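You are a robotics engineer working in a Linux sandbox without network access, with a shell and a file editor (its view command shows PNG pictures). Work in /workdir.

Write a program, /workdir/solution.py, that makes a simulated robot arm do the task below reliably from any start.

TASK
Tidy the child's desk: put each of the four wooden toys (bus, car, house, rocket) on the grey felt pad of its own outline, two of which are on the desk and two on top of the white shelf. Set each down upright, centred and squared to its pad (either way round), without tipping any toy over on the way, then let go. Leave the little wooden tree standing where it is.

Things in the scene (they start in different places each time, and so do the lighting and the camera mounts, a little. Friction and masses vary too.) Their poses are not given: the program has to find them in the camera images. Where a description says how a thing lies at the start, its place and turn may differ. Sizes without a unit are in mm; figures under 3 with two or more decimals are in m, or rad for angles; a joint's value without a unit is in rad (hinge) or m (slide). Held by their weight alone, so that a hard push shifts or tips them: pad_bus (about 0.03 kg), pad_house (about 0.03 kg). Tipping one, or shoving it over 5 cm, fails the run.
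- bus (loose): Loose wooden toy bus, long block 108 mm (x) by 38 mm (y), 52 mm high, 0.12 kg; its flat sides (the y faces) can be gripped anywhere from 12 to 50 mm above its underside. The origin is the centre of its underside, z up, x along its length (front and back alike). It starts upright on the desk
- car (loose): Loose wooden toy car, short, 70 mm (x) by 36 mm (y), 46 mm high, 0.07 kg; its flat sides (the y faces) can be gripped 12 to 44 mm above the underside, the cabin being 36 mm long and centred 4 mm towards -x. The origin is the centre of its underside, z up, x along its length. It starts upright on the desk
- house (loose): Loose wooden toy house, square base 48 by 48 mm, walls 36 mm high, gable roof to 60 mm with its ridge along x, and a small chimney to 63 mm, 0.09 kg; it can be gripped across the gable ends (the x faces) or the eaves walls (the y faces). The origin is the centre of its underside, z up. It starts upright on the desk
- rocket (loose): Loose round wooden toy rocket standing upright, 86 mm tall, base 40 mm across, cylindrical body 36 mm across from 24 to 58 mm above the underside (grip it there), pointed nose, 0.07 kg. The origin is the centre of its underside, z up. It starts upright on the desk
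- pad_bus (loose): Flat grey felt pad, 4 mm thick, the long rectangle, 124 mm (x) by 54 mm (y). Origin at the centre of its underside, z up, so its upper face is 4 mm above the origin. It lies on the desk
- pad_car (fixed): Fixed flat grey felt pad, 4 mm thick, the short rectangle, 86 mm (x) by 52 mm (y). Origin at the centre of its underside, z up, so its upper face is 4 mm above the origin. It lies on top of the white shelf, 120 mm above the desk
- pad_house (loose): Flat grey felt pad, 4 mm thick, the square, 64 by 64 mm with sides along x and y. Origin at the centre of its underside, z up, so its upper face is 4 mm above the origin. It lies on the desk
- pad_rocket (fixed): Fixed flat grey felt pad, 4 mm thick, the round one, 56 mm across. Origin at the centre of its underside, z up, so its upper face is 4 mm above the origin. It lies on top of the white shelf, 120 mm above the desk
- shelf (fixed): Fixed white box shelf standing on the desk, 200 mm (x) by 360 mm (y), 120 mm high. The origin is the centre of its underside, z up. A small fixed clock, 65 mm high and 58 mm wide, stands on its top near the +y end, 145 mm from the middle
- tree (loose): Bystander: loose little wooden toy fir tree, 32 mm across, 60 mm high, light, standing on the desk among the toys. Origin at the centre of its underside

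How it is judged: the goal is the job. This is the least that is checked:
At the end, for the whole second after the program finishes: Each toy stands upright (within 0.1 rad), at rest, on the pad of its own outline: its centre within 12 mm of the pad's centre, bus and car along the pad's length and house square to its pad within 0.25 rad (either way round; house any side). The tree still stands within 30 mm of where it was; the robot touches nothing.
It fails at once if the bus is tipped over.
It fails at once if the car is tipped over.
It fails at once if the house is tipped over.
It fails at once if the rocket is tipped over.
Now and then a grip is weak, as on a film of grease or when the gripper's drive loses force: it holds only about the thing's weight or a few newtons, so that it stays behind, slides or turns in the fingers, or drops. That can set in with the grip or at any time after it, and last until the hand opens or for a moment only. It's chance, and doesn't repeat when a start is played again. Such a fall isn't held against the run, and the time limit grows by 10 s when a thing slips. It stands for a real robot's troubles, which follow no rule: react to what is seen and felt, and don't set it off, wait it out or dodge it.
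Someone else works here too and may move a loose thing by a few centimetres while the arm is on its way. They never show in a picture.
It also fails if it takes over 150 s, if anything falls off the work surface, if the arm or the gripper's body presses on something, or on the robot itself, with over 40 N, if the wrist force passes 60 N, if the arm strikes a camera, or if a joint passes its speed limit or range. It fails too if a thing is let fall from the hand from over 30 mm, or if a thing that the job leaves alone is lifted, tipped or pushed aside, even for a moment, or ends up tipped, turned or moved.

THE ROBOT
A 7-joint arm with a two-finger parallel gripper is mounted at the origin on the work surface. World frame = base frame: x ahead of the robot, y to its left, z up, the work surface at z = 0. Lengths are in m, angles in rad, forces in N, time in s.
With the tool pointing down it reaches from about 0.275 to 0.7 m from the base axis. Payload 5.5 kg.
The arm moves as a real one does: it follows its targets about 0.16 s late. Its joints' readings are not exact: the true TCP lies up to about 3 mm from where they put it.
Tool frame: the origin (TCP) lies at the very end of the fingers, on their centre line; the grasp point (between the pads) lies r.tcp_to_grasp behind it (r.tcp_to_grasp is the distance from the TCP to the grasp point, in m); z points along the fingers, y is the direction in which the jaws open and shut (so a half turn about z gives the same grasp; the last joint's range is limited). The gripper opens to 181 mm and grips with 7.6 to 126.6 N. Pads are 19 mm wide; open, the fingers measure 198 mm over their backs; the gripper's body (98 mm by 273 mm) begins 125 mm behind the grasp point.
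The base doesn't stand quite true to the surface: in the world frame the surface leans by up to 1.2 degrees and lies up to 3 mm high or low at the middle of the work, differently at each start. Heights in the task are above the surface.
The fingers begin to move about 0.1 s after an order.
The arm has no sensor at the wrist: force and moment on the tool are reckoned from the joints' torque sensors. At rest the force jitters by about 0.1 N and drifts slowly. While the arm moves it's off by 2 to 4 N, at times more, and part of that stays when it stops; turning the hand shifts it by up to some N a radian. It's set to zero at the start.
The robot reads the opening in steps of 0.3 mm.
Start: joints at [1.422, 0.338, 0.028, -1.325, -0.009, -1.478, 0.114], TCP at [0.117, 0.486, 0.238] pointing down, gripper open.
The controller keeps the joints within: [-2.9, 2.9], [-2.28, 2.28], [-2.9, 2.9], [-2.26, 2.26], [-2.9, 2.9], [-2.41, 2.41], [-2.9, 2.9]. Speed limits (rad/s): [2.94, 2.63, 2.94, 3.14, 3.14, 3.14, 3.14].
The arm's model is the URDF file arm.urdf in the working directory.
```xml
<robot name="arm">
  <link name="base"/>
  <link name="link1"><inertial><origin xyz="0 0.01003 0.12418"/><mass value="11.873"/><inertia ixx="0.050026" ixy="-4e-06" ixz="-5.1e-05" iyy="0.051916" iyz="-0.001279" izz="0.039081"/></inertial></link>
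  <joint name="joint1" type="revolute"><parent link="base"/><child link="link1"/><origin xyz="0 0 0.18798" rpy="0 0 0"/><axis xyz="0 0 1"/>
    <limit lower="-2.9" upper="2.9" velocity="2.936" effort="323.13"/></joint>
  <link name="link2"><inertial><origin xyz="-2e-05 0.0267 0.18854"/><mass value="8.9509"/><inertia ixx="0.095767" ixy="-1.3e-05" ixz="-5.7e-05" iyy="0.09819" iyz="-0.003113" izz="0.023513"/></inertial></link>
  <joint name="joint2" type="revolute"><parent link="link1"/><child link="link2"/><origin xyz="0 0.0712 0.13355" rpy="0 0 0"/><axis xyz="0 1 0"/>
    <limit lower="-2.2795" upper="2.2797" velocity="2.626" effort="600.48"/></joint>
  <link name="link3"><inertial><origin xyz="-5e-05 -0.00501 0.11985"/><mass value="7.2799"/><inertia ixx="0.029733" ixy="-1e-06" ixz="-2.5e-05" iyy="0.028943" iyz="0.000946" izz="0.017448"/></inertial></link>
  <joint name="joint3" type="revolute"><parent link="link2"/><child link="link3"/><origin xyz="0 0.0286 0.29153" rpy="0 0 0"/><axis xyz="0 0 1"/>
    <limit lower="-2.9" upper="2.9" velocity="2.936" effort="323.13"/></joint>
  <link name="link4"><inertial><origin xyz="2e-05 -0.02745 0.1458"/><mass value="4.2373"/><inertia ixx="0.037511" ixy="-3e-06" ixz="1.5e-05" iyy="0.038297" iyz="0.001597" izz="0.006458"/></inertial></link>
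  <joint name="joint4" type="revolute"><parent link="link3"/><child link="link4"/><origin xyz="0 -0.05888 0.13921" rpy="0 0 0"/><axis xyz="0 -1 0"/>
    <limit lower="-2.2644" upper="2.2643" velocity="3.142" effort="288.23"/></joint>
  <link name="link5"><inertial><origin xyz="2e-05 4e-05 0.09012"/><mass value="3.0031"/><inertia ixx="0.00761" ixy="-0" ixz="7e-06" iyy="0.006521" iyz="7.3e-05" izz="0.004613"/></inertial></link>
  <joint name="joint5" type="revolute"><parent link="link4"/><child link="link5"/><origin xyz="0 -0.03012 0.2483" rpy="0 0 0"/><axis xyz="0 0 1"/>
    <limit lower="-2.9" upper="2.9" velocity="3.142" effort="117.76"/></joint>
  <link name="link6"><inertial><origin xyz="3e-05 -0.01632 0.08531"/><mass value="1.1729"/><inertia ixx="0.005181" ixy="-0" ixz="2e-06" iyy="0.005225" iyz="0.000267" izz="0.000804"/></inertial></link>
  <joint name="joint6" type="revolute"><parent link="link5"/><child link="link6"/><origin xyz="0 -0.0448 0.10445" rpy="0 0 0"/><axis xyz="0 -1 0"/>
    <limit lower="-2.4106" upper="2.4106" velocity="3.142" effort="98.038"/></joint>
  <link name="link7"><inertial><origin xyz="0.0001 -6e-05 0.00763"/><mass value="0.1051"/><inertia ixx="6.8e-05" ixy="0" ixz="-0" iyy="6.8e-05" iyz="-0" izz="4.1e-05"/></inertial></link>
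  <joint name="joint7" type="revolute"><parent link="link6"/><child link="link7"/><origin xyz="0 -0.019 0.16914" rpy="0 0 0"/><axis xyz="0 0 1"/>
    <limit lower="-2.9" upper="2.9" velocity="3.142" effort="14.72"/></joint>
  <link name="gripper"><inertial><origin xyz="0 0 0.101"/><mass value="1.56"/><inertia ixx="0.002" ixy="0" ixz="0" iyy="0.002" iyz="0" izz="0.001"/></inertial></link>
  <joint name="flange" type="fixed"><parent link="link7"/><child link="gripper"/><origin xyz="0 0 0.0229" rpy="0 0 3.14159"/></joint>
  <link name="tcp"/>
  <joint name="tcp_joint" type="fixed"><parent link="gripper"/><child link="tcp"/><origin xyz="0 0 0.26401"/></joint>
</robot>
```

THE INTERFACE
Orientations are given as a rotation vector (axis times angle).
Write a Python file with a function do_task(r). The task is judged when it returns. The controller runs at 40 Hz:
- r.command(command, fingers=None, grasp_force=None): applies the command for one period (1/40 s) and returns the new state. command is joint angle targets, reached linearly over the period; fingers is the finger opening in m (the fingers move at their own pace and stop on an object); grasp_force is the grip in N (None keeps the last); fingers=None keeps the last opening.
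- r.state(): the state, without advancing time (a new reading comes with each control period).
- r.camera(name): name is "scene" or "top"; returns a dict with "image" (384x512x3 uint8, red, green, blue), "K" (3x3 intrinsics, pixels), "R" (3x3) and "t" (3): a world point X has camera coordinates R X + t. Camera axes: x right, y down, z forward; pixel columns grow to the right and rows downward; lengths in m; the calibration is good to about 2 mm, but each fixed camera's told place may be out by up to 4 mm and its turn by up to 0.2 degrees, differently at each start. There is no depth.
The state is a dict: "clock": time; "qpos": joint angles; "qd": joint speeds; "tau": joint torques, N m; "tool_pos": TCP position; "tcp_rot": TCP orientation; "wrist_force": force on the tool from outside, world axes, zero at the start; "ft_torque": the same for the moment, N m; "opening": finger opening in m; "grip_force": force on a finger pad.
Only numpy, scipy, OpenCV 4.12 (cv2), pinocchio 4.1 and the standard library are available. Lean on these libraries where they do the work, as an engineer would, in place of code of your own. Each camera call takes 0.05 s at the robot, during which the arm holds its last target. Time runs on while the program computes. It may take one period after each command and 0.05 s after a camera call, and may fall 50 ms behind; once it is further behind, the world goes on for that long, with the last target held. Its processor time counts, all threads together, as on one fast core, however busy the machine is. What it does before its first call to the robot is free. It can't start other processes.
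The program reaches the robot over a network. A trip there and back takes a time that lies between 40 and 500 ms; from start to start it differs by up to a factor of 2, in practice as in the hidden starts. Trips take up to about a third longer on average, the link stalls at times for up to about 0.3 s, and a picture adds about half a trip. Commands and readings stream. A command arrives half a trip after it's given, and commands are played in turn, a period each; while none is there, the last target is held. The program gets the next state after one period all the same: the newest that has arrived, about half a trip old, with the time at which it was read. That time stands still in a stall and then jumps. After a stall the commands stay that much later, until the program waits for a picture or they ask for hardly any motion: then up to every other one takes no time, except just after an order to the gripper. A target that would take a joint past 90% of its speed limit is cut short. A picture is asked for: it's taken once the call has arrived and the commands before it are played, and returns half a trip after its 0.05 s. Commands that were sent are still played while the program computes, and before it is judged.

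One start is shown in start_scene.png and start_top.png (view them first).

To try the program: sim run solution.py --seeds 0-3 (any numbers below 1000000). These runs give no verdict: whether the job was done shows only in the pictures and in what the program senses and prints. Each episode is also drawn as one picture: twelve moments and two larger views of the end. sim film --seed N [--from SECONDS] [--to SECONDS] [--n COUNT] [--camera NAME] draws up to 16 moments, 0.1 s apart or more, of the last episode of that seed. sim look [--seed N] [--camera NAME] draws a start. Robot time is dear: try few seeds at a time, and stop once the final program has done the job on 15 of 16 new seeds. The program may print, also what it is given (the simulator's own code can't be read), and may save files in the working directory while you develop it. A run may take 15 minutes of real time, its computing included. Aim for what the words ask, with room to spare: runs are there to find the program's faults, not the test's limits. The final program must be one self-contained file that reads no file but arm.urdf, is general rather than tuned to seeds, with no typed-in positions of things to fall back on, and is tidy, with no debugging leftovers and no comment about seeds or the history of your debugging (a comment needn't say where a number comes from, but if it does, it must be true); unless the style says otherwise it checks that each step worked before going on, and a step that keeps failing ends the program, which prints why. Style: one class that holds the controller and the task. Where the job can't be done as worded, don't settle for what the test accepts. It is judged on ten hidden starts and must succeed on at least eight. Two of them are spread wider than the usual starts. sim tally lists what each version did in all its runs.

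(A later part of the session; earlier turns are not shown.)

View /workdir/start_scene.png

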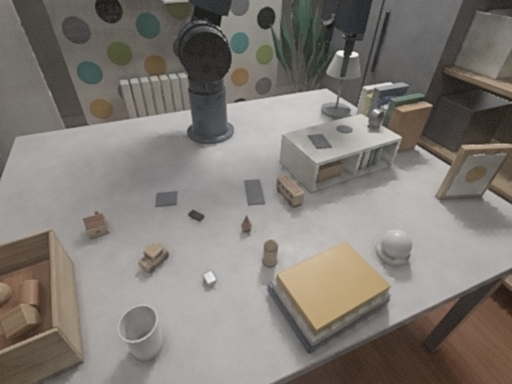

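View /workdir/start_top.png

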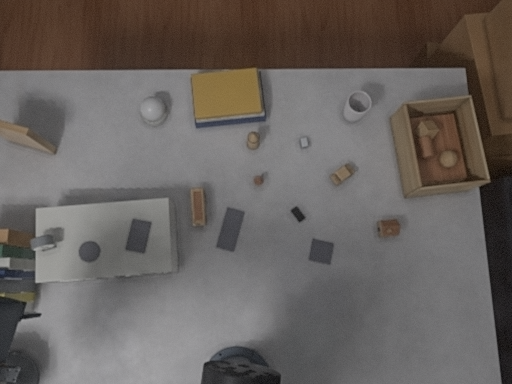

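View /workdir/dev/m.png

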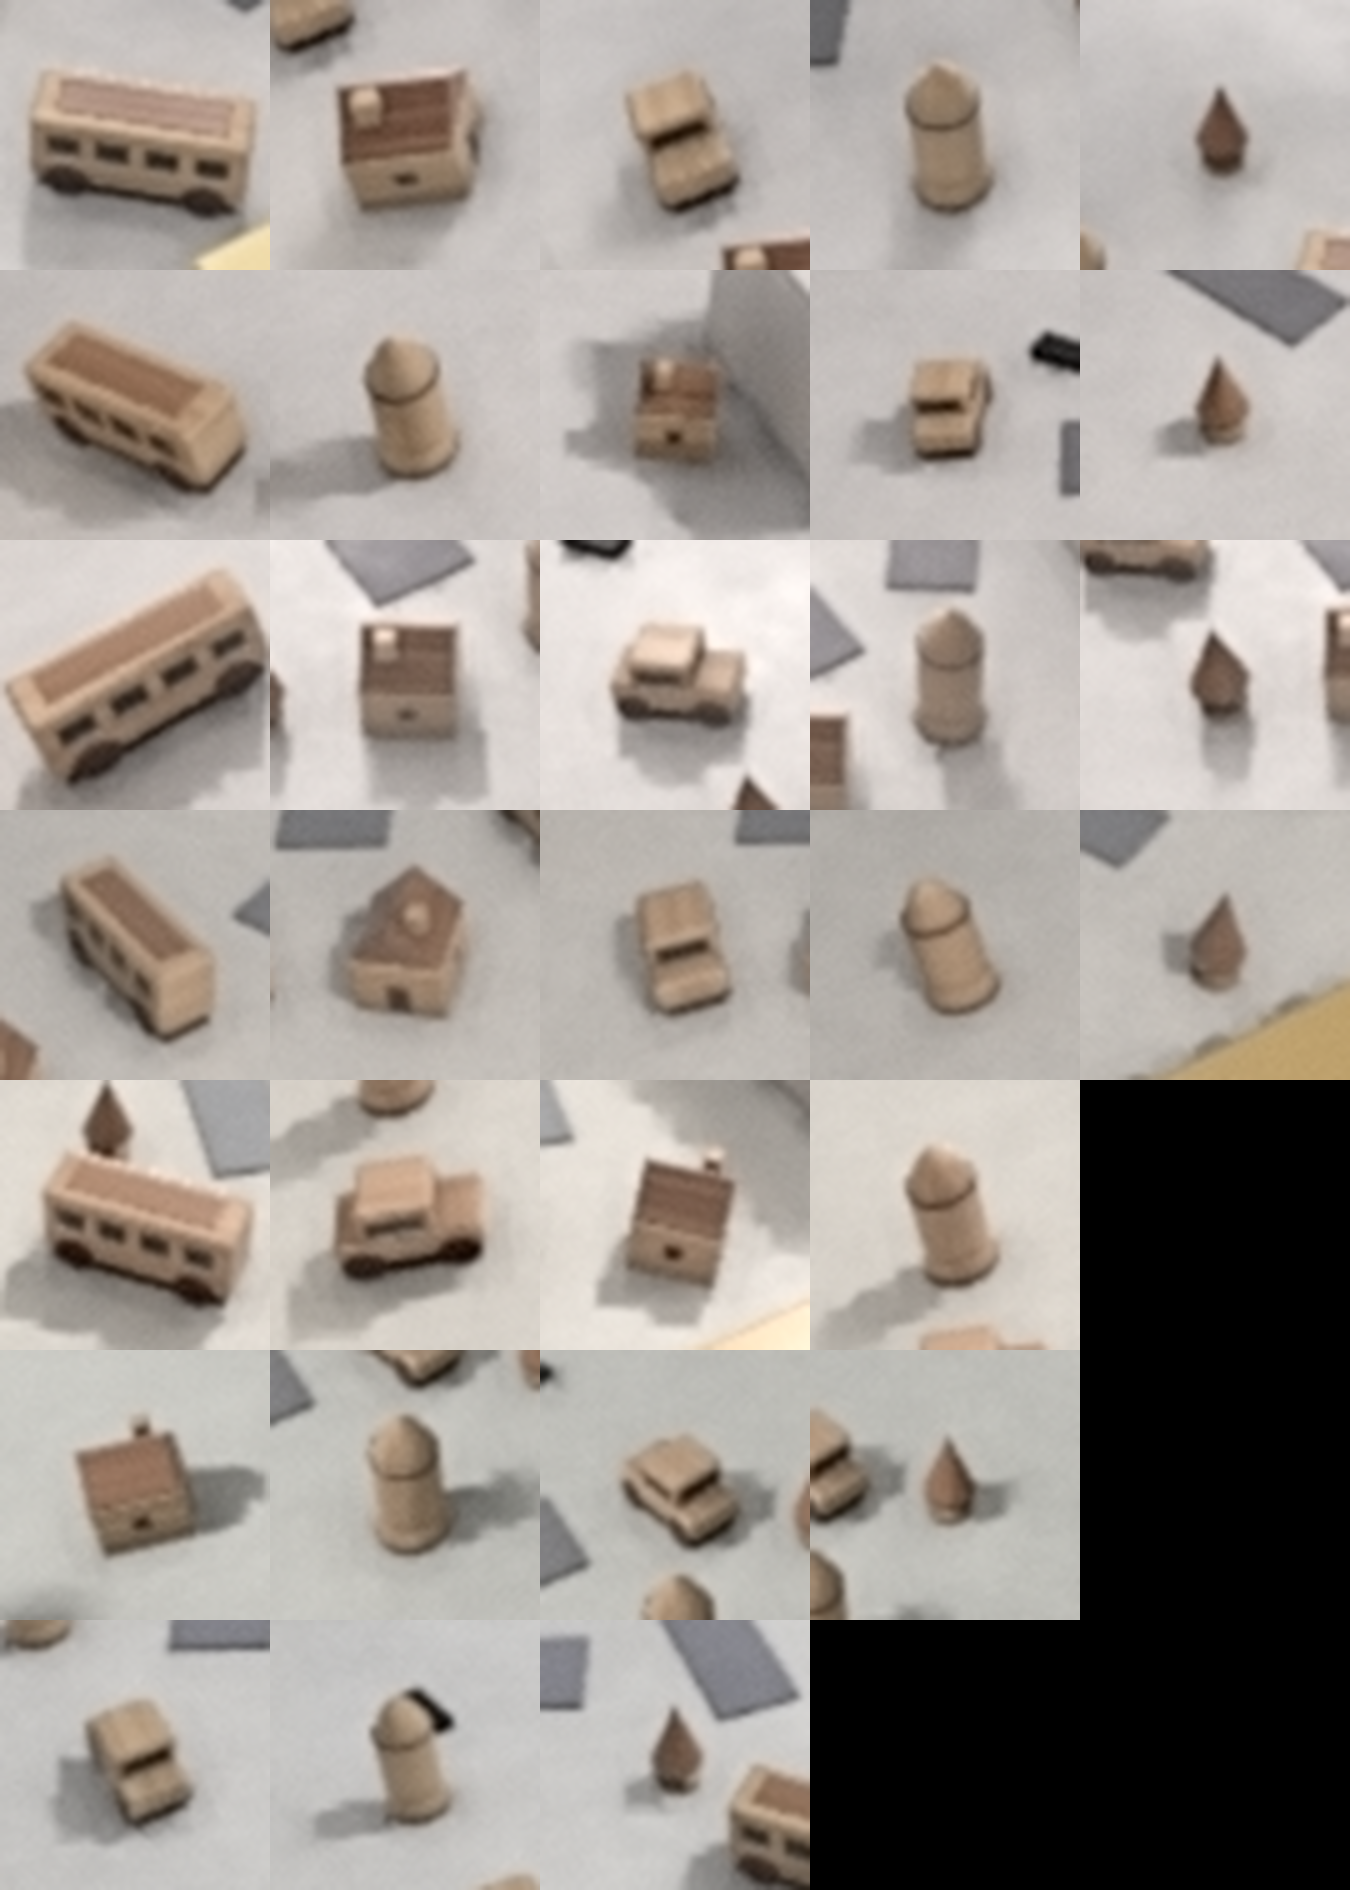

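```bash
cd /workdir; cat > dev/probe2.py <<'E'
import numpy as np, pickle, pinocchio as pin
from scipy.spatial.transform import Rotation as Rot
m=pin.buildModelFromUrdf('arm.urdf'); d=m.createData(); F=m.getFrameId('tcp')
def ik(q,p,R):
    for i in range(8):
        pin.framesForwardKinematics(m,d,q); T=d.oMf[F]
        e=np.r_[p-T.translation,pin.log3(R@T.rotation.T)]
        if np.abs(e).max()<1e-6: break
        J=pin.computeFrameJacobian(m,d,q,F,pin.LOCAL_WORLD_ALIGNED)
        q=q+np.linalg.pinv(J)@e
    return q
def do_task(r):
    s=r.state(); S=dict(q=np.array(s['qpos']),p=np.array(s['tool_pos']),R=Rot.from_rotvec(s['tcp_rot']).as_matrix()); log=[]; pics=[]
    def step(p,R,**k):
        S['q']=ik(S['q'],p,R); S['p']=p; S['R']=R; s=r.command(S['q'],**k); log.append((p.copy(),s)); return s
    def go(p,dy,T,**k):
        p0,R0=S['p'],S['R']; p=np.array(p); n=int(T*40)
        for i in range(1,n+1):
            u=i/n; u=u**3*(10-15*u+6*u*u)
            step(p0+u*(p-p0),Rot.from_euler('z',u*dy).as_matrix()@R0,**k)
    def shot(): go(S['p'],0,.5); pics.append((r.camera('scene'),r.camera('top'),r.state()))
    go([.45,.2,.25],-1.0,1.8); go([.55,-.1,.2],-.7,1.5); shot()
    go(S['p'],0,1.5,fingers=.06); shot(); go([.55,-.1,.12],1.57,1.5); shot()
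    go([.33,.05,.12],0,1.2,fingers=0,grasp_force=20); go([.33,.05,.025],0,1); go(S['p'],0,.5)
    f0=r.state()['wrist_force'][2]
    for i in range(200):
        s=step(S['p']-[0,0,.008/40],S['R'])
        if s['wrist_force'][2]-f0>7: break
    go(S['p'],0,.5); go(S['p']+[0,0,.05],0,.8)
    pickle.dump((log,pics),open('dev/data/p2.pkl','wb'))
E
sim run dev/probe2.py --seeds 1; python3 -c "
import pickle,cv2,numpy as np
np.set_printoptions(precision=4,suppress=True,linewidth=200)
log,pics=pickle.load(open('dev/data/p2.pkl','rb'))
for i,(p,s) in enumerate(log):
    if i%8==0 or len(log)-70<i<len(log)-35: print(i,round(s['clock'],3),p,s['tool_pos'],s['wrist_force'].round(1),round(s['opening'],4),round(s['grip_force'],1))
cv2.imwrite('dev/m.png',np.vstack([np.hstack([cv2.resize(a['image'][:280,80:380,::-1],None,fx=2.5,fy=2.5,interpolation=2),cv2.resize(b['image'][100:380,130:430,::-1],None,fx=2.5,fy=2.5,interpolation=2)]) for a,b,_ in pics]))
"
```

View /workdir/dev/m.png

```text
seed 1: stopped at 14.62 s: the force at the wrist passed 60 N (14.62 s)
  peaks (forces smoothed over 0.04 s; joint_speed as a share of its limit): {'wrist_N': 61.42, 'joint_speed': 0.56}
seed 1 drawn, picture: /workdir/pics/film_17_1.png
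1 run
Traceback (most recent call last):
  File "<string>", line 4, in <module>
    log,pics=pickle.load(open('dev/data/p2.pkl','rb'))
                         ~~~~^^^^^^^^^^^^^^^^^^^^^^^^
FileNotFoundError: [Errno 2] No such file or directory: 'dev/data/p2.pkl'
```

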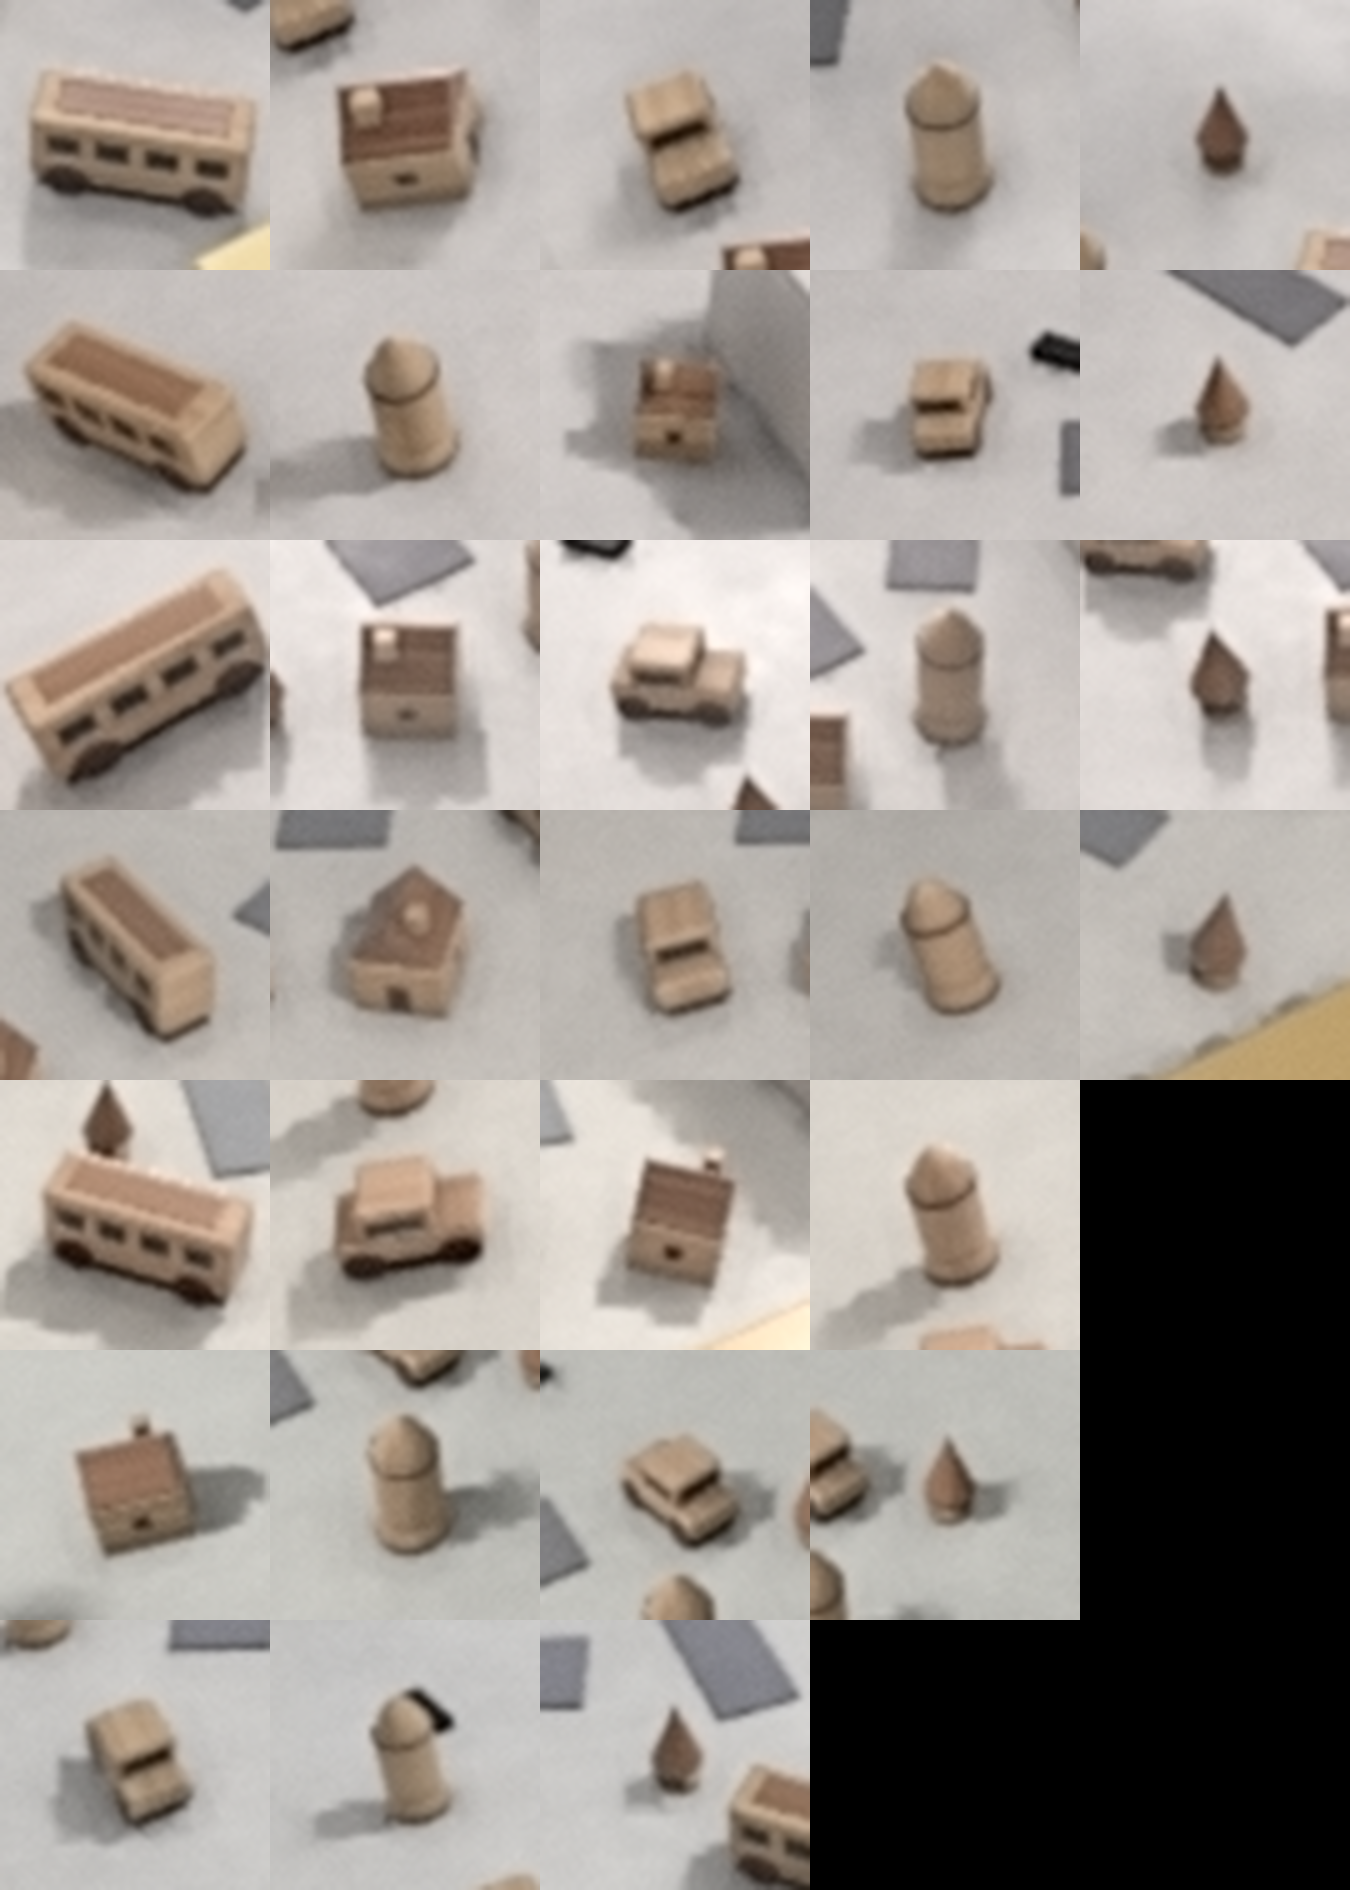

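```bash
cd /workdir; python3 - <<'E'
s=open('dev/probe2.py').read()
s=s.replace("go([.33,.05,.025],0,1)","go([.33,.05,.010],0,1)").replace(".008/40",".003/40").replace("range(200)","range(300)").replace(">7: break",">4: break")
s=s.replace("    go(S['p'],0,.5); go(S['p']+[0,0,.05],0,.8)\n","    step(S['p']+[0,0,.001],S['R']); go(S['p'],0,.5); go(S['p']+[0,0,.05],0,.8)\n")
s=s.replace("    f0=r","    pickle.dump((log,pics),open('dev/data/p2.pkl','wb'))\n    f0=r")
open('dev/probe2.py','w').write(s)
E
sim run dev/probe2.py --seeds 1; python3 -c "
import pickle,cv2,numpy as np
np.set_printoptions(precision=4,suppress=True,linewidth=200)
log,pics=pickle.load(open('dev/data/p2.pkl','rb'))
for i,(p,s) in enumerate(log):
    if i%8==0 or len(log)-70<i<len(log)-35: print(i,round(s['clock'],3),p,s['tool_pos'],s['wrist_force'].round(1),round(s['opening'],4),round(s['grip_force'],1))
cv2.imwrite('dev/m.png',np.vstack([np.hstack([cv2.resize(a['image'][:280,80:380,::-1],None,fx=2.5,fy=2.5,interpolation=2),cv2.resize(b['image'][100:380,130:430,::-1],None,fx=2.5,fy=2.5,interpolation=2)]) for a,b,_ in pics]))
"
```

View /workdir/dev/m.png

```text
seed 1: ran (16.97 s)
  peaks (forces smoothed over 0.04 s; joint_speed as a share of its limit): {'wrist_N': 24.64, 'joint_speed': 0.56}
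seed 1 drawn, picture: /workdir/pics/film_18_1.png
1 run
0 0.0 [0.1167 0.4859 0.238 ] [0.1167 0.4859 0.238 ] [0. 0. 0.] 0.1809 0.0
8 0.192 [0.122  0.4813 0.2382] [0.1167 0.4859 0.238 ] [ 0.  -0.  -0.1] 0.1809 0.0
16 0.392 [0.1465 0.4603 0.2391] [0.1198 0.4832 0.2377] [-1.6  1.5 -0.7] 0.1809 0.0
24 0.592 [0.1936 0.4199 0.2408] [0.1437 0.4626 0.2384] [-1.2  0.9 -0.7] 0.1809 0.0
32 0.792 [0.2574 0.3652 0.2431] [0.1893 0.4245 0.2414] [-1.9  2.7 -0.1] 0.1809 0.0
40 0.992 [0.3262 0.3062 0.2456] [0.2509 0.3721 0.2442] [-0.9  2.6  0.6] 0.1809 0.0
48 1.192 [0.3868 0.2542 0.2477] [0.3175 0.312  0.2464] [-1.6  1.6  0.9] 0.1809 0.0
56 1.392 [0.4285 0.2184 0.2492] [0.3788 0.2588 0.2486] [-1.4 -0.   1.9] 0.1809 0.0
64 1.592 [0.4474 0.2023 0.2499] [0.4225 0.2197 0.2495] [-0.4  1.1 -1.4] 0.1809 0.0
72 1.792 [0.45 0.2  0.25] [0.4441 0.2008 0.2501] [-3.5  0.3 -0.6] 0.1809 0.0
80 1.992 [0.4527 0.192  0.2487] [0.4491 0.1996 0.2503] [-4.   0.6  0.5] 0.1809 0.0
88 2.192 [0.4642 0.1575 0.2429] [0.4514 0.194  0.2496] [-4.2  2.  -1.7] 0.1809 0.0
96 2.392 [0.4847 0.096  0.2327] [0.4651 0.163  0.2465] [-1.9  4.4 -0.2] 0.1809 0.0
104 2.592 [0.5093 0.0221 0.2203] [0.4837 0.1047 0.2365] [-2.7  3.9 -0.6] 0.1809 0.0
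112 2.792 [ 0.5314 -0.0443  0.2093] [0.5033 0.0313 0.2217] [-4.   4.2 -1.3] 0.1809 0.0
120 2.992 [ 0.5454 -0.0862  0.2023] [ 0.5264 -0.0365  0.2102] [-3.5  1.  -0.3] 0.1809 0.0
128 3.192 [ 0.5499 -0.0997  0.2001] [ 0.5424 -0.0833  0.2018] [-3.7  1.1 -0.4] 0.1809 0.0
136 3.392 [ 0.55 -0.1   0.2 ] [ 0.5479 -0.1007  0.1997] [-5.1  2.5  0.3] 0.1809 0.0
144 3.592 [ 0.55 -0.1   0.2 ] [ 0.5494 -0.1011  0.2009] [-4.1  4.  -0.4] 0.1809 0.0
152 4.117 [ 0.55 -0.1   0.2 ] [ 0.5499 -0.1001  0.2   ] [-4.6  4.5 -1.2] 0.1809 0.0
160 4.317 [ 0.55 -0.1   0.2 ] [ 0.55   -0.1001  0.2   ] [-4.8  4.5 -1.2] 0.1748 0.0
168 4.517 [ 0.55 -0.1   0.2 ] [ 0.55 -0.1   0.2 ] [-4.9  4.4 -1.4] 0.1341 0.0
176 4.717 [ 0.55 -0.1   0.2 ] [ 0.55 -0.1   0.2 ] [-5.   4.5 -1.4] 0.0903 0.0
184 4.917 [ 0.55 -0.1   0.2 ] [ 0.55 -0.1   0.2 ] [-4.9  4.5 -1.3] 0.0611 0.0
192 5.117 [ 0.55 -0.1   0.2 ] [ 0.55 -0.1   0.2 ] [-5.   4.5 -1.2] 0.0599 0.0
200 5.317 [ 0.55 -0.1   0.2 ] [ 0.55 -0.1   0.2 ] [-5.   4.5 -1.1] 0.0599 0.0
208 5.517 [ 0.55 -0.1   0.2 ] [ 0.55 -0.1   0.2 ] [-5.   4.4 -1.2] 0.0599 0.0
216 5.717 [ 0.55 -0.1   0.2 ] [ 0.55 -0.1   0.2 ] [-5.   4.5 -1.2] 0.0599 0.0
224 5.917 [ 0.55 -0.1   0.2 ] [ 0.55 -0.1   0.2 ] [-5.1  4.4 -1.2] 0.0599 0.0
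232 6.433 [ 0.55 -0.1   0.2 ] [ 0.55 -0.1   0.2 ] [-5.1  4.6 -1.1] 0.0599 0.0
240 6.633 [ 0.55   -0.1     0.1979] [ 0.55 -0.1   0.2 ] [-5.1  4.6 -1.2] 0.0599 0.0
248 6.833 [ 0.55   -0.1     0.1887] [ 0.5512 -0.0976  0.1988] [-4.7  4.1  0.1] 0.0599 0.0
256 7.033 [ 0.55   -0.1     0.1723] [ 0.5521 -0.0974  0.1883] [-2.1  1.  -0.1] 0.0599 0.0
264 7.233 [ 0.55   -0.1     0.1525] [ 0.552  -0.0975  0.173 ] [-2.4  0.6  1.1] 0.0599 0.0
272 7.433 [ 0.55   -0.1     0.1349] [ 0.5518 -0.0973  0.1539] [-3.2  0.9 -0.5] 0.0599 0.0
280 7.633 [ 0.55   -0.1     0.1237] [ 0.5516 -0.097   0.1361] [ 1.9 -0.   0.1] 0.0599 0.0
288 7.833 [ 0.55   -0.1     0.1201] [ 0.5514 -0.0968  0.124 ] [0.1 0.8 0.8] 0.0599 0.0
296 8.033 [ 0.55 -0.1   0.12] [ 0.5514 -0.0972  0.1193] [ 1.9 -0.2  1.8] 0.0599 0.0
304 8.233 [ 0.55 -0.1   0.12] [ 0.5504 -0.0992  0.1195] [1.6 1.5 1.6] 0.0599 0.0
312 8.75 [ 0.55 -0.1   0.12] [ 0.5501 -0.0995  0.1199] [0.6 0.9 1.7] 0.0599 0.0
320 8.95 [ 0.5393 -0.0927  0.12  ] [ 0.55   -0.0996  0.1199] [0.7 1.  1.7] 0.0541 0.0
328 9.15 [ 0.4968 -0.0637  0.12  ] [ 0.5403 -0.0938  0.1179] [ 3.  -2.2  1.8] 0.0131 0.0
336 9.35 [ 0.4314 -0.0191  0.12  ] [ 0.5021 -0.0694  0.1181] [1.7 0.7 0.7] 0.0006 0.0
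344 9.55 [0.3696 0.023  0.12  ] [ 0.4405 -0.0248  0.1195] [1.6 1.4 0.4] 0.0006 0.0
352 9.75 [0.3354 0.0463 0.12  ] [0.3786 0.0193 0.1208] [-1.5  2.1  1.8] 0.0006 0.0
360 9.95 [0.33 0.05 0.12] [0.3408 0.0439 0.1215] [-1.   0.5 -1.4] 0.0006 0.0
368 10.15 [0.33   0.05   0.1113] [0.3317 0.0486 0.1208] [ 1.5 -0.   0.5] 0.0006 0.0
376 10.35 [0.33   0.05   0.0802] [0.3327 0.0489 0.1136] [ 0.8 -0.3  2.2] 0.0006 0.0
384 10.55 [0.33   0.05   0.0403] [0.3326 0.0497 0.0852] [0.2 2.  0.5] 0.0006 0.0
392 10.75 [0.33   0.05   0.0145] [0.3313 0.0497 0.0464] [ 1.1 -0.2  0.1] 0.0006 0.0
400 10.95 [0.33 0.05 0.01] [0.3295 0.0489 0.0181] [ 0.8  1.1 -1.4] 0.0006 0.0
408 11.15 [0.33 0.05 0.01] [0.3301 0.0497 0.0109] [ 1.6  1.4 -0.8] 0.0006 0.0
416 11.35 [0.33 0.05 0.01] [0.3306 0.0501 0.0106] [ 1.2  0.7 -0.5] 0.0006 0.0
424 11.55 [0.33   0.05   0.0096] [0.3305 0.0501 0.0105] [ 1.4  0.7 -0.3] 0.0006 0.0
432 11.75 [0.33  0.05  0.009] [0.3302 0.05   0.0099] [ 1.4  0.7 -0.8] 0.0006 0.0
440 11.95 [0.33   0.05   0.0084] [0.33   0.05   0.0091] [ 1.3 -0.2 -0.8] 0.0006 0.0
448 12.15 [0.33   0.05   0.0078] [0.33   0.05   0.0085] [ 1.4 -0.5 -0.5] 0.0006 0.0
456 12.35 [0.33   0.05   0.0072] [0.33   0.05   0.0079] [ 1.3 -0.6 -0.2] 0.0006 0.0
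464 12.55 [0.33   0.05   0.0066] [0.33   0.05   0.0073] [ 1.  -0.3  0.6] 0.0006 0.0
472 12.75 [0.33  0.05  0.006] [0.33   0.05   0.0067] [0.3 0.2 1.1] 0.0006 0.0
480 12.95 [0.33   0.05   0.0054] [0.33   0.05   0.0061] [0.6 0.3 1. ] 0.0006 0.0
488 13.15 [0.33   0.05   0.0048] [0.33   0.05   0.0055] [ 0.5 -0.1  1.2] 0.0006 0.0
496 13.35 [0.33   0.05   0.0042] [0.33   0.05   0.0049] [0.7 0.3 1.5] 0.0006 0.0
504 13.55 [0.33   0.05   0.0036] [0.33   0.05   0.0043] [1.1 0.6 1.7] 0.0006 0.0
512 13.75 [0.33  0.05  0.003] [0.33   0.05   0.0037] [0.9 0.7 1.3] 0.0006 0.0
518 13.9 [0.33   0.05   0.0026] [0.33   0.05   0.0032] [0.8 1.1 0.8] 0.0006 0.0
519 13.925 [0.33   0.05   0.0025] [0.33   0.05   0.0032] [0.8 1.  0.6] 0.0006 0.0
520 13.95 [0.33   0.05   0.0024] [0.33   0.05   0.0031] [0.8 1.  0.7] 0.0006 0.0
521 13.975 [0.33   0.05   0.0023] [0.33  0.05  0.003] [0.9 1.  0.8] 0.0006 0.0
522 14.0 [0.33   0.05   0.0023] [0.33   0.05   0.0029] [1.  1.  0.8] 0.0006 0.0
523 14.025 [0.33   0.05   0.0022] [0.33   0.05   0.0029] [0.9 1.  0.8] 0.0006 0.0
524 14.05 [0.33   0.05   0.0021] [0.33   0.05   0.0028] [1.  1.  0.9] 0.0006 0.0
525 14.075 [0.33  0.05  0.002] [0.33   0.05   0.0027] [0.8 1.2 0.9] 0.0006 0.0
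526 14.1 [0.33  0.05  0.002] [0.33   0.05   0.0026] [0.8 1.1 0.9] 0.0006 0.0
527 14.125 [0.33   0.05   0.0019] [0.33   0.05   0.0026] [0.8 1.2 1. ] 0.0006 0.0
528 14.15 [0.33   0.05   0.0018] [0.33   0.05   0.0025] [0.9 1.1 0.9] 0.0006 0.0
529 14.175 [0.33   0.05   0.0017] [0.33   0.05   0.0024] [0.9 1.2 0.9] 0.0006 0.0
530 14.2 [0.33   0.05   0.0017] [0.33   0.05   0.0023] [1.1 1.3 0.9] 0.0006 0.0
531 14.225 [0.33   0.05   0.0016] [0.33   0.05   0.0023] [1.2 1.3 1. ] 0.0006 0.0
532 14.25 [0.33   0.05   0.0015] [0.33   0.05   0.0022] [1.  1.2 1.8] 0.0006 0.4
533 14.275 [0.33   0.05   0.0014] [0.33   0.05   0.0021] [0.4 1.7 6.3] 0.0006 2.6
534 14.3 [0.33   0.05   0.0024] [0.33   0.05   0.0021] [-0.3  1.9 11.7] 0.0006 5.4
535 14.325 [0.33   0.05   0.0024] [0.33   0.05   0.0021] [-0.8  2.2 16.4] 0.0006 7.7
536 14.35 [0.33   0.05   0.0024] [0.33  0.05  0.002] [-1.4  2.4 20.6] 0.0006 9.8
537 14.375 [0.33   0.05   0.0024] [0.33  0.05  0.002] [-2.1  2.6 23.8] 0.0006 11.4
538 14.4 [0.33   0.05   0.0024] [0.33  0.05  0.002] [-2.3  2.7 25.5] 0.0006 12.3
539 14.425 [0.33   0.05   0.0024] [0.33  0.05  0.002] [-2.2  2.7 25.3] 0.0006 12.2
540 14.45 [0.33   0.05   0.0024] [0.33  0.05  0.002] [-2.4  2.7 25.3] 0.0006 12.2
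541 14.475 [0.33   0.05   0.0024] [0.33  0.05  0.002] [-2.3  2.7 25.3] 0.0006 12.2
542 14.5 [0.33   0.05   0.0024] [0.33  0.05  0.002] [-2.3  2.7 25.3] 0.0006 12.2
543 14.525 [0.33   0.05   0.0024] [0.33  0.05  0.002] [-2.4  2.7 25.3] 0.0006 12.2
544 14.55 [0.33   0.05   0.0024] [0.33  0.05  0.002] [-2.3  2.7 25.3] 0.0006 12.2
545 14.575 [0.33   0.05   0.0024] [0.33  0.05  0.002] [-2.3  2.7 25.3] 0.0006 12.2
546 14.6 [0.33   0.05   0.0024] [0.33  0.05  0.002] [-2.3  2.7 25.3] 0.0006 12.2
547 14.625 [0.33   0.05   0.0024] [0.33  0.05  0.002] [-2.3  2.7 25.3] 0.0006 12.2
548 14.65 [0.33   0.05   0.0024] [0.33  0.05  0.002] [-2.3  2.6 25.3] 0.0006 12.2
549 14.675 [0.33   0.05   0.0024] [0.33  0.05  0.002] [-2.3  2.7 25.2] 0.0006 12.2
550 14.7 [0.33   0.05   0.0024] [0.33  0.05  0.002] [-2.2  2.7 25.3] 0.0006 12.2
551 14.725 [0.33   0.05   0.0024] [0.33  0.05  0.002] [-2.3  2.7 25.3] 0.0006 12.2
552 14.75 [0.33   0.05   0.0024] [0.33  0.05  0.002] [-2.2  2.7 25.3] 0.0006 12.2
560 14.95 [0.33   0.05   0.0049] [0.33  0.05  0.002] [-2.3  2.7 25.3] 0.0006 12.2
568 15.15 [0.33   0.05   0.0217] [0.3291 0.0499 0.0022] [1.3 1.1 0. ] 0.0006 0.1
576 15.35 [0.33   0.05   0.0434] [0.3239 0.0502 0.0153] [ 1.1  0.4 -1.8] 0.0006 0.0
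584 15.55 [0.33   0.05   0.0523] [0.3272 0.0513 0.0381] [-0.   1.  -1.7] 0.0006 0.0
```

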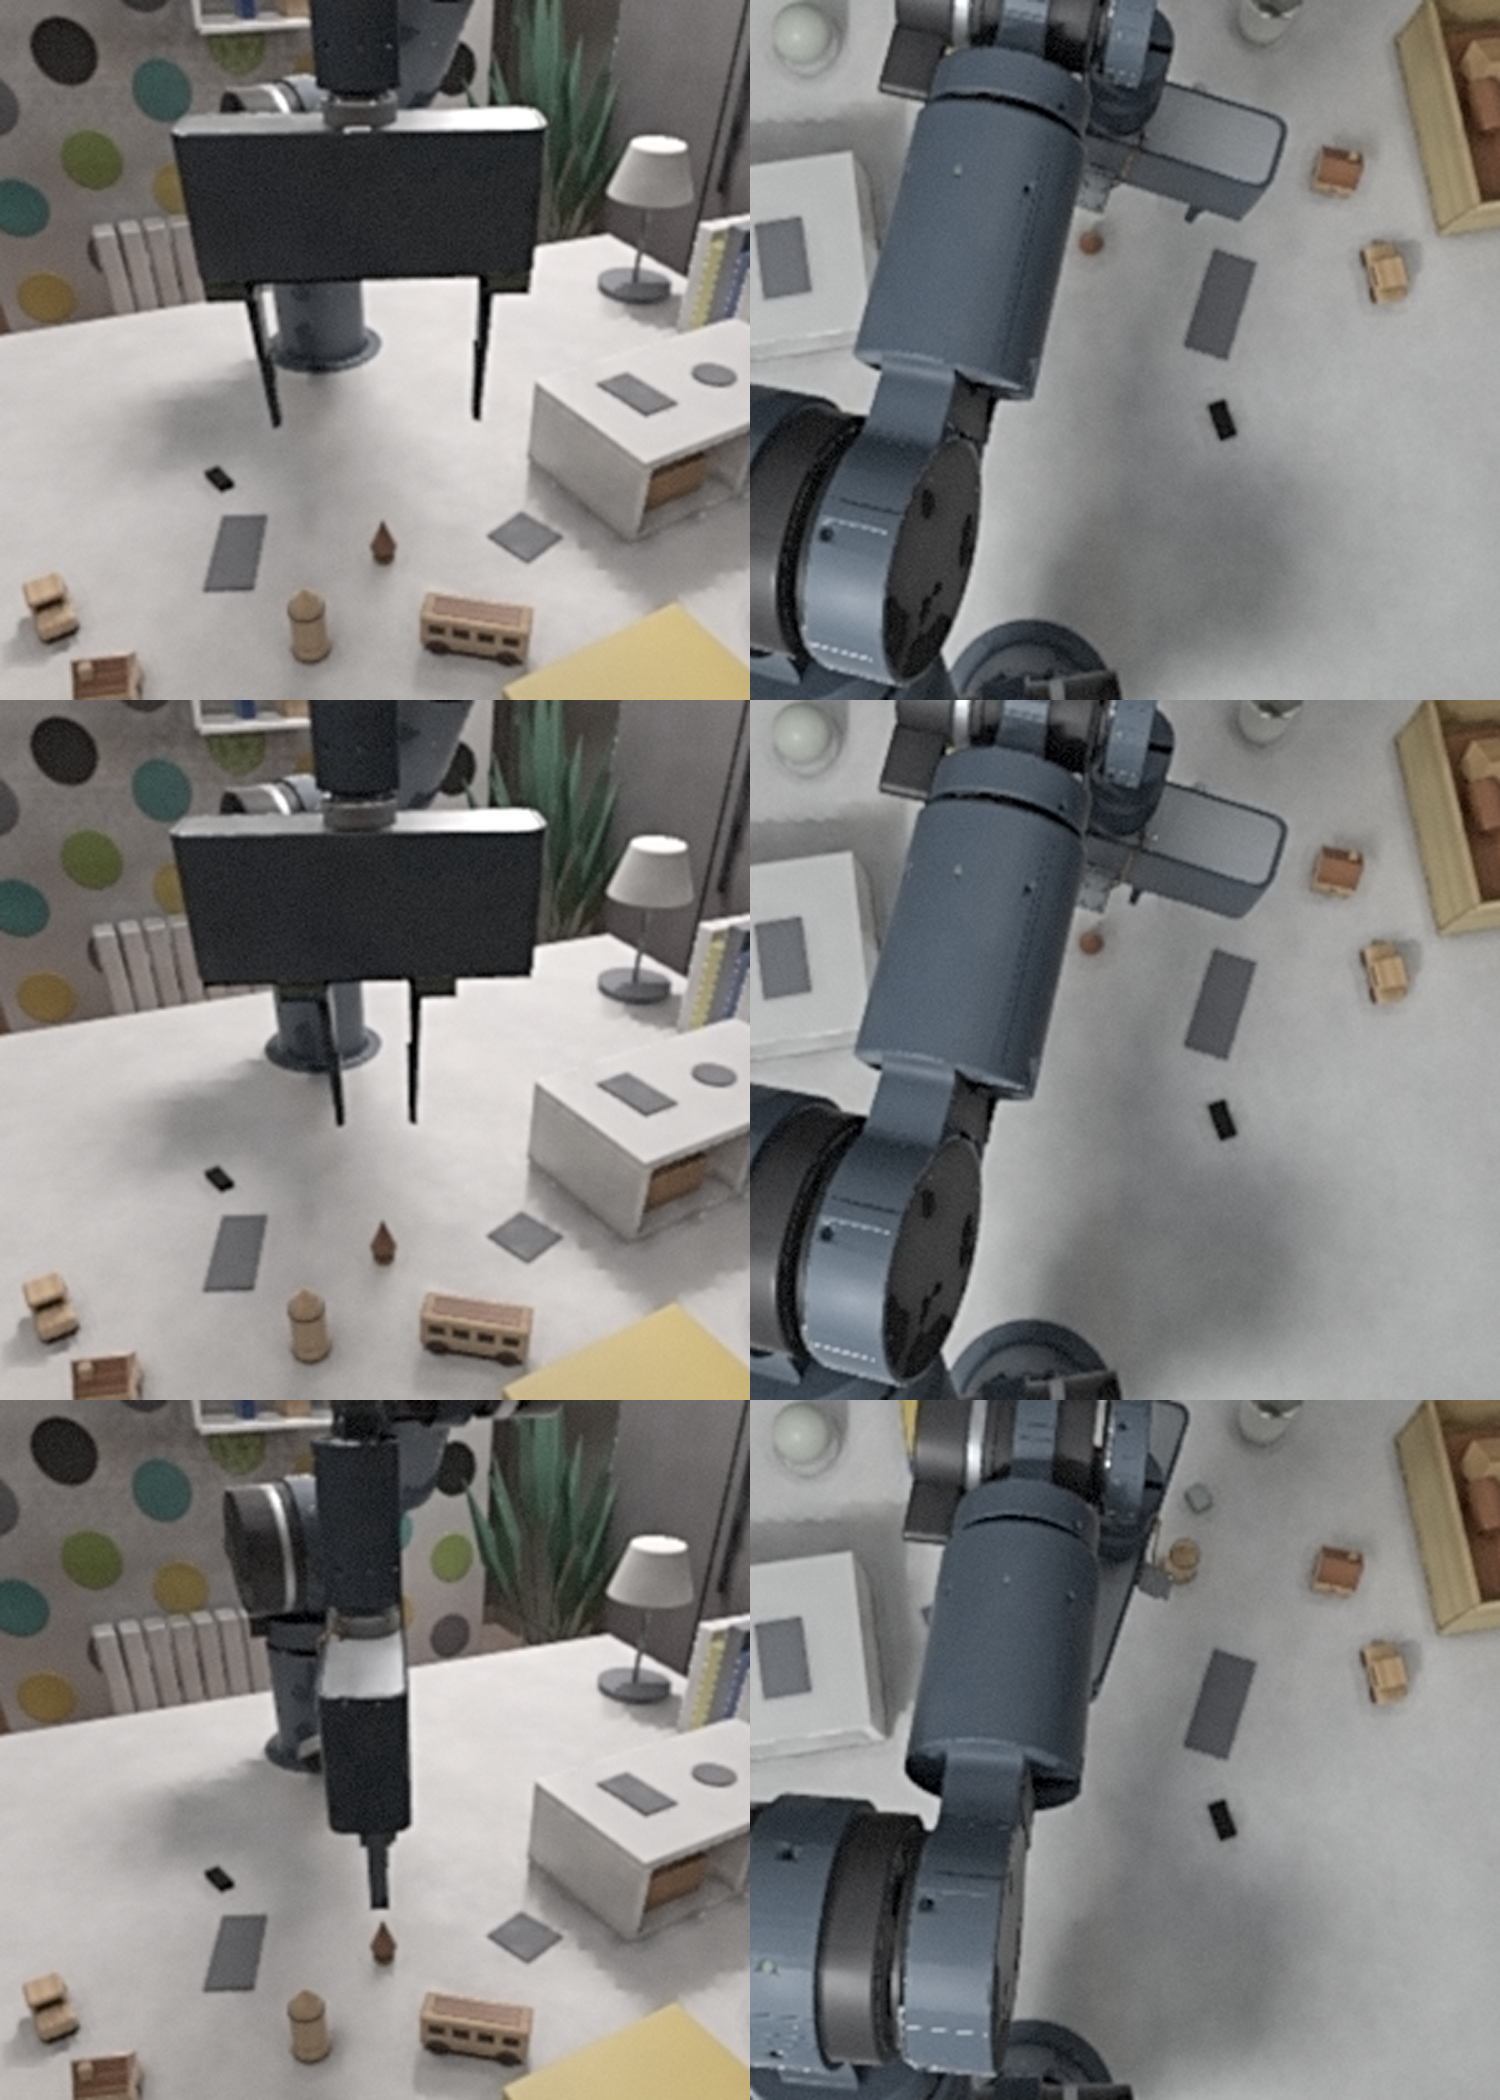

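```bash
cd /workdir; cat > dev/maps.py <<'E'
import pickle,cv2,numpy as np,sys
def maps(im):
    im=im.astype(np.float32); red,blue=im[...,0],im[...,2]; tot=red+blue+10
    ratio=(red-blue)/tot
    small=cv2.resize(ratio,None,fx=.25,fy=.25,interpolation=cv2.INTER_AREA)
    cast=cv2.medianBlur(np.clip(small*1000+128,0,255).astype(np.uint8),25).astype(np.float32)
    glob=np.median(cast[30:80,25:100]); cast=np.where(abs(cast-glob)<25,cast,glob)
    cast=cv2.resize((cast-128)/1000,im.shape[1::-1])
    tint=ratio-cast; warm=tint*tot
    peak=cv2.dilate(cv2.blur(warm,(3,3)),np.ones((5,5)))
    wood=np.clip(warm/np.maximum(peak,1),0,1)
    wood=np.maximum(wood,np.clip((tint-.05)/.1,0,1))*np.clip((cv2.dilate(tint,np.ones((3,3)))-.03)/.03,0,1)
    g=np.log(cv2.GaussianBlur(im.mean(2),(0,0),.6)+5)
    dark=cv2.morphologyEx(cv2.blur(g,(3,3)),cv2.MORPH_CLOSE,np.ones((37,37)))-g
    return wood,tint,dark
if __name__=='__main__':
  rows=[]
  for s in map(int,sys.argv[1:]):
    d=pickle.load(open(f'dev/data/s{s}.pkl','rb'))
    for n,sl in (('top',np.s_[100:280,30:420]),('scene',np.s_[120:300,60:450])):
        im=np.mean([c['image'] for m,c in d if m==n],0)
        w,t,k=maps(im)
        rows.append(np.hstack([im[sl][...,::-1]]+[np.dstack([x[sl]]*3) for x in (w*255,-t*4000+60,k*400)]))
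  cv2.imwrite('dev/m.png',cv2.resize(np.clip(np.vstack(rows),0,255).astype(np.uint8),None,fx=1.25,fy=1.25))
E
python3 dev/maps.py 3 6 7 12
```

View /workdir/dev/m.png

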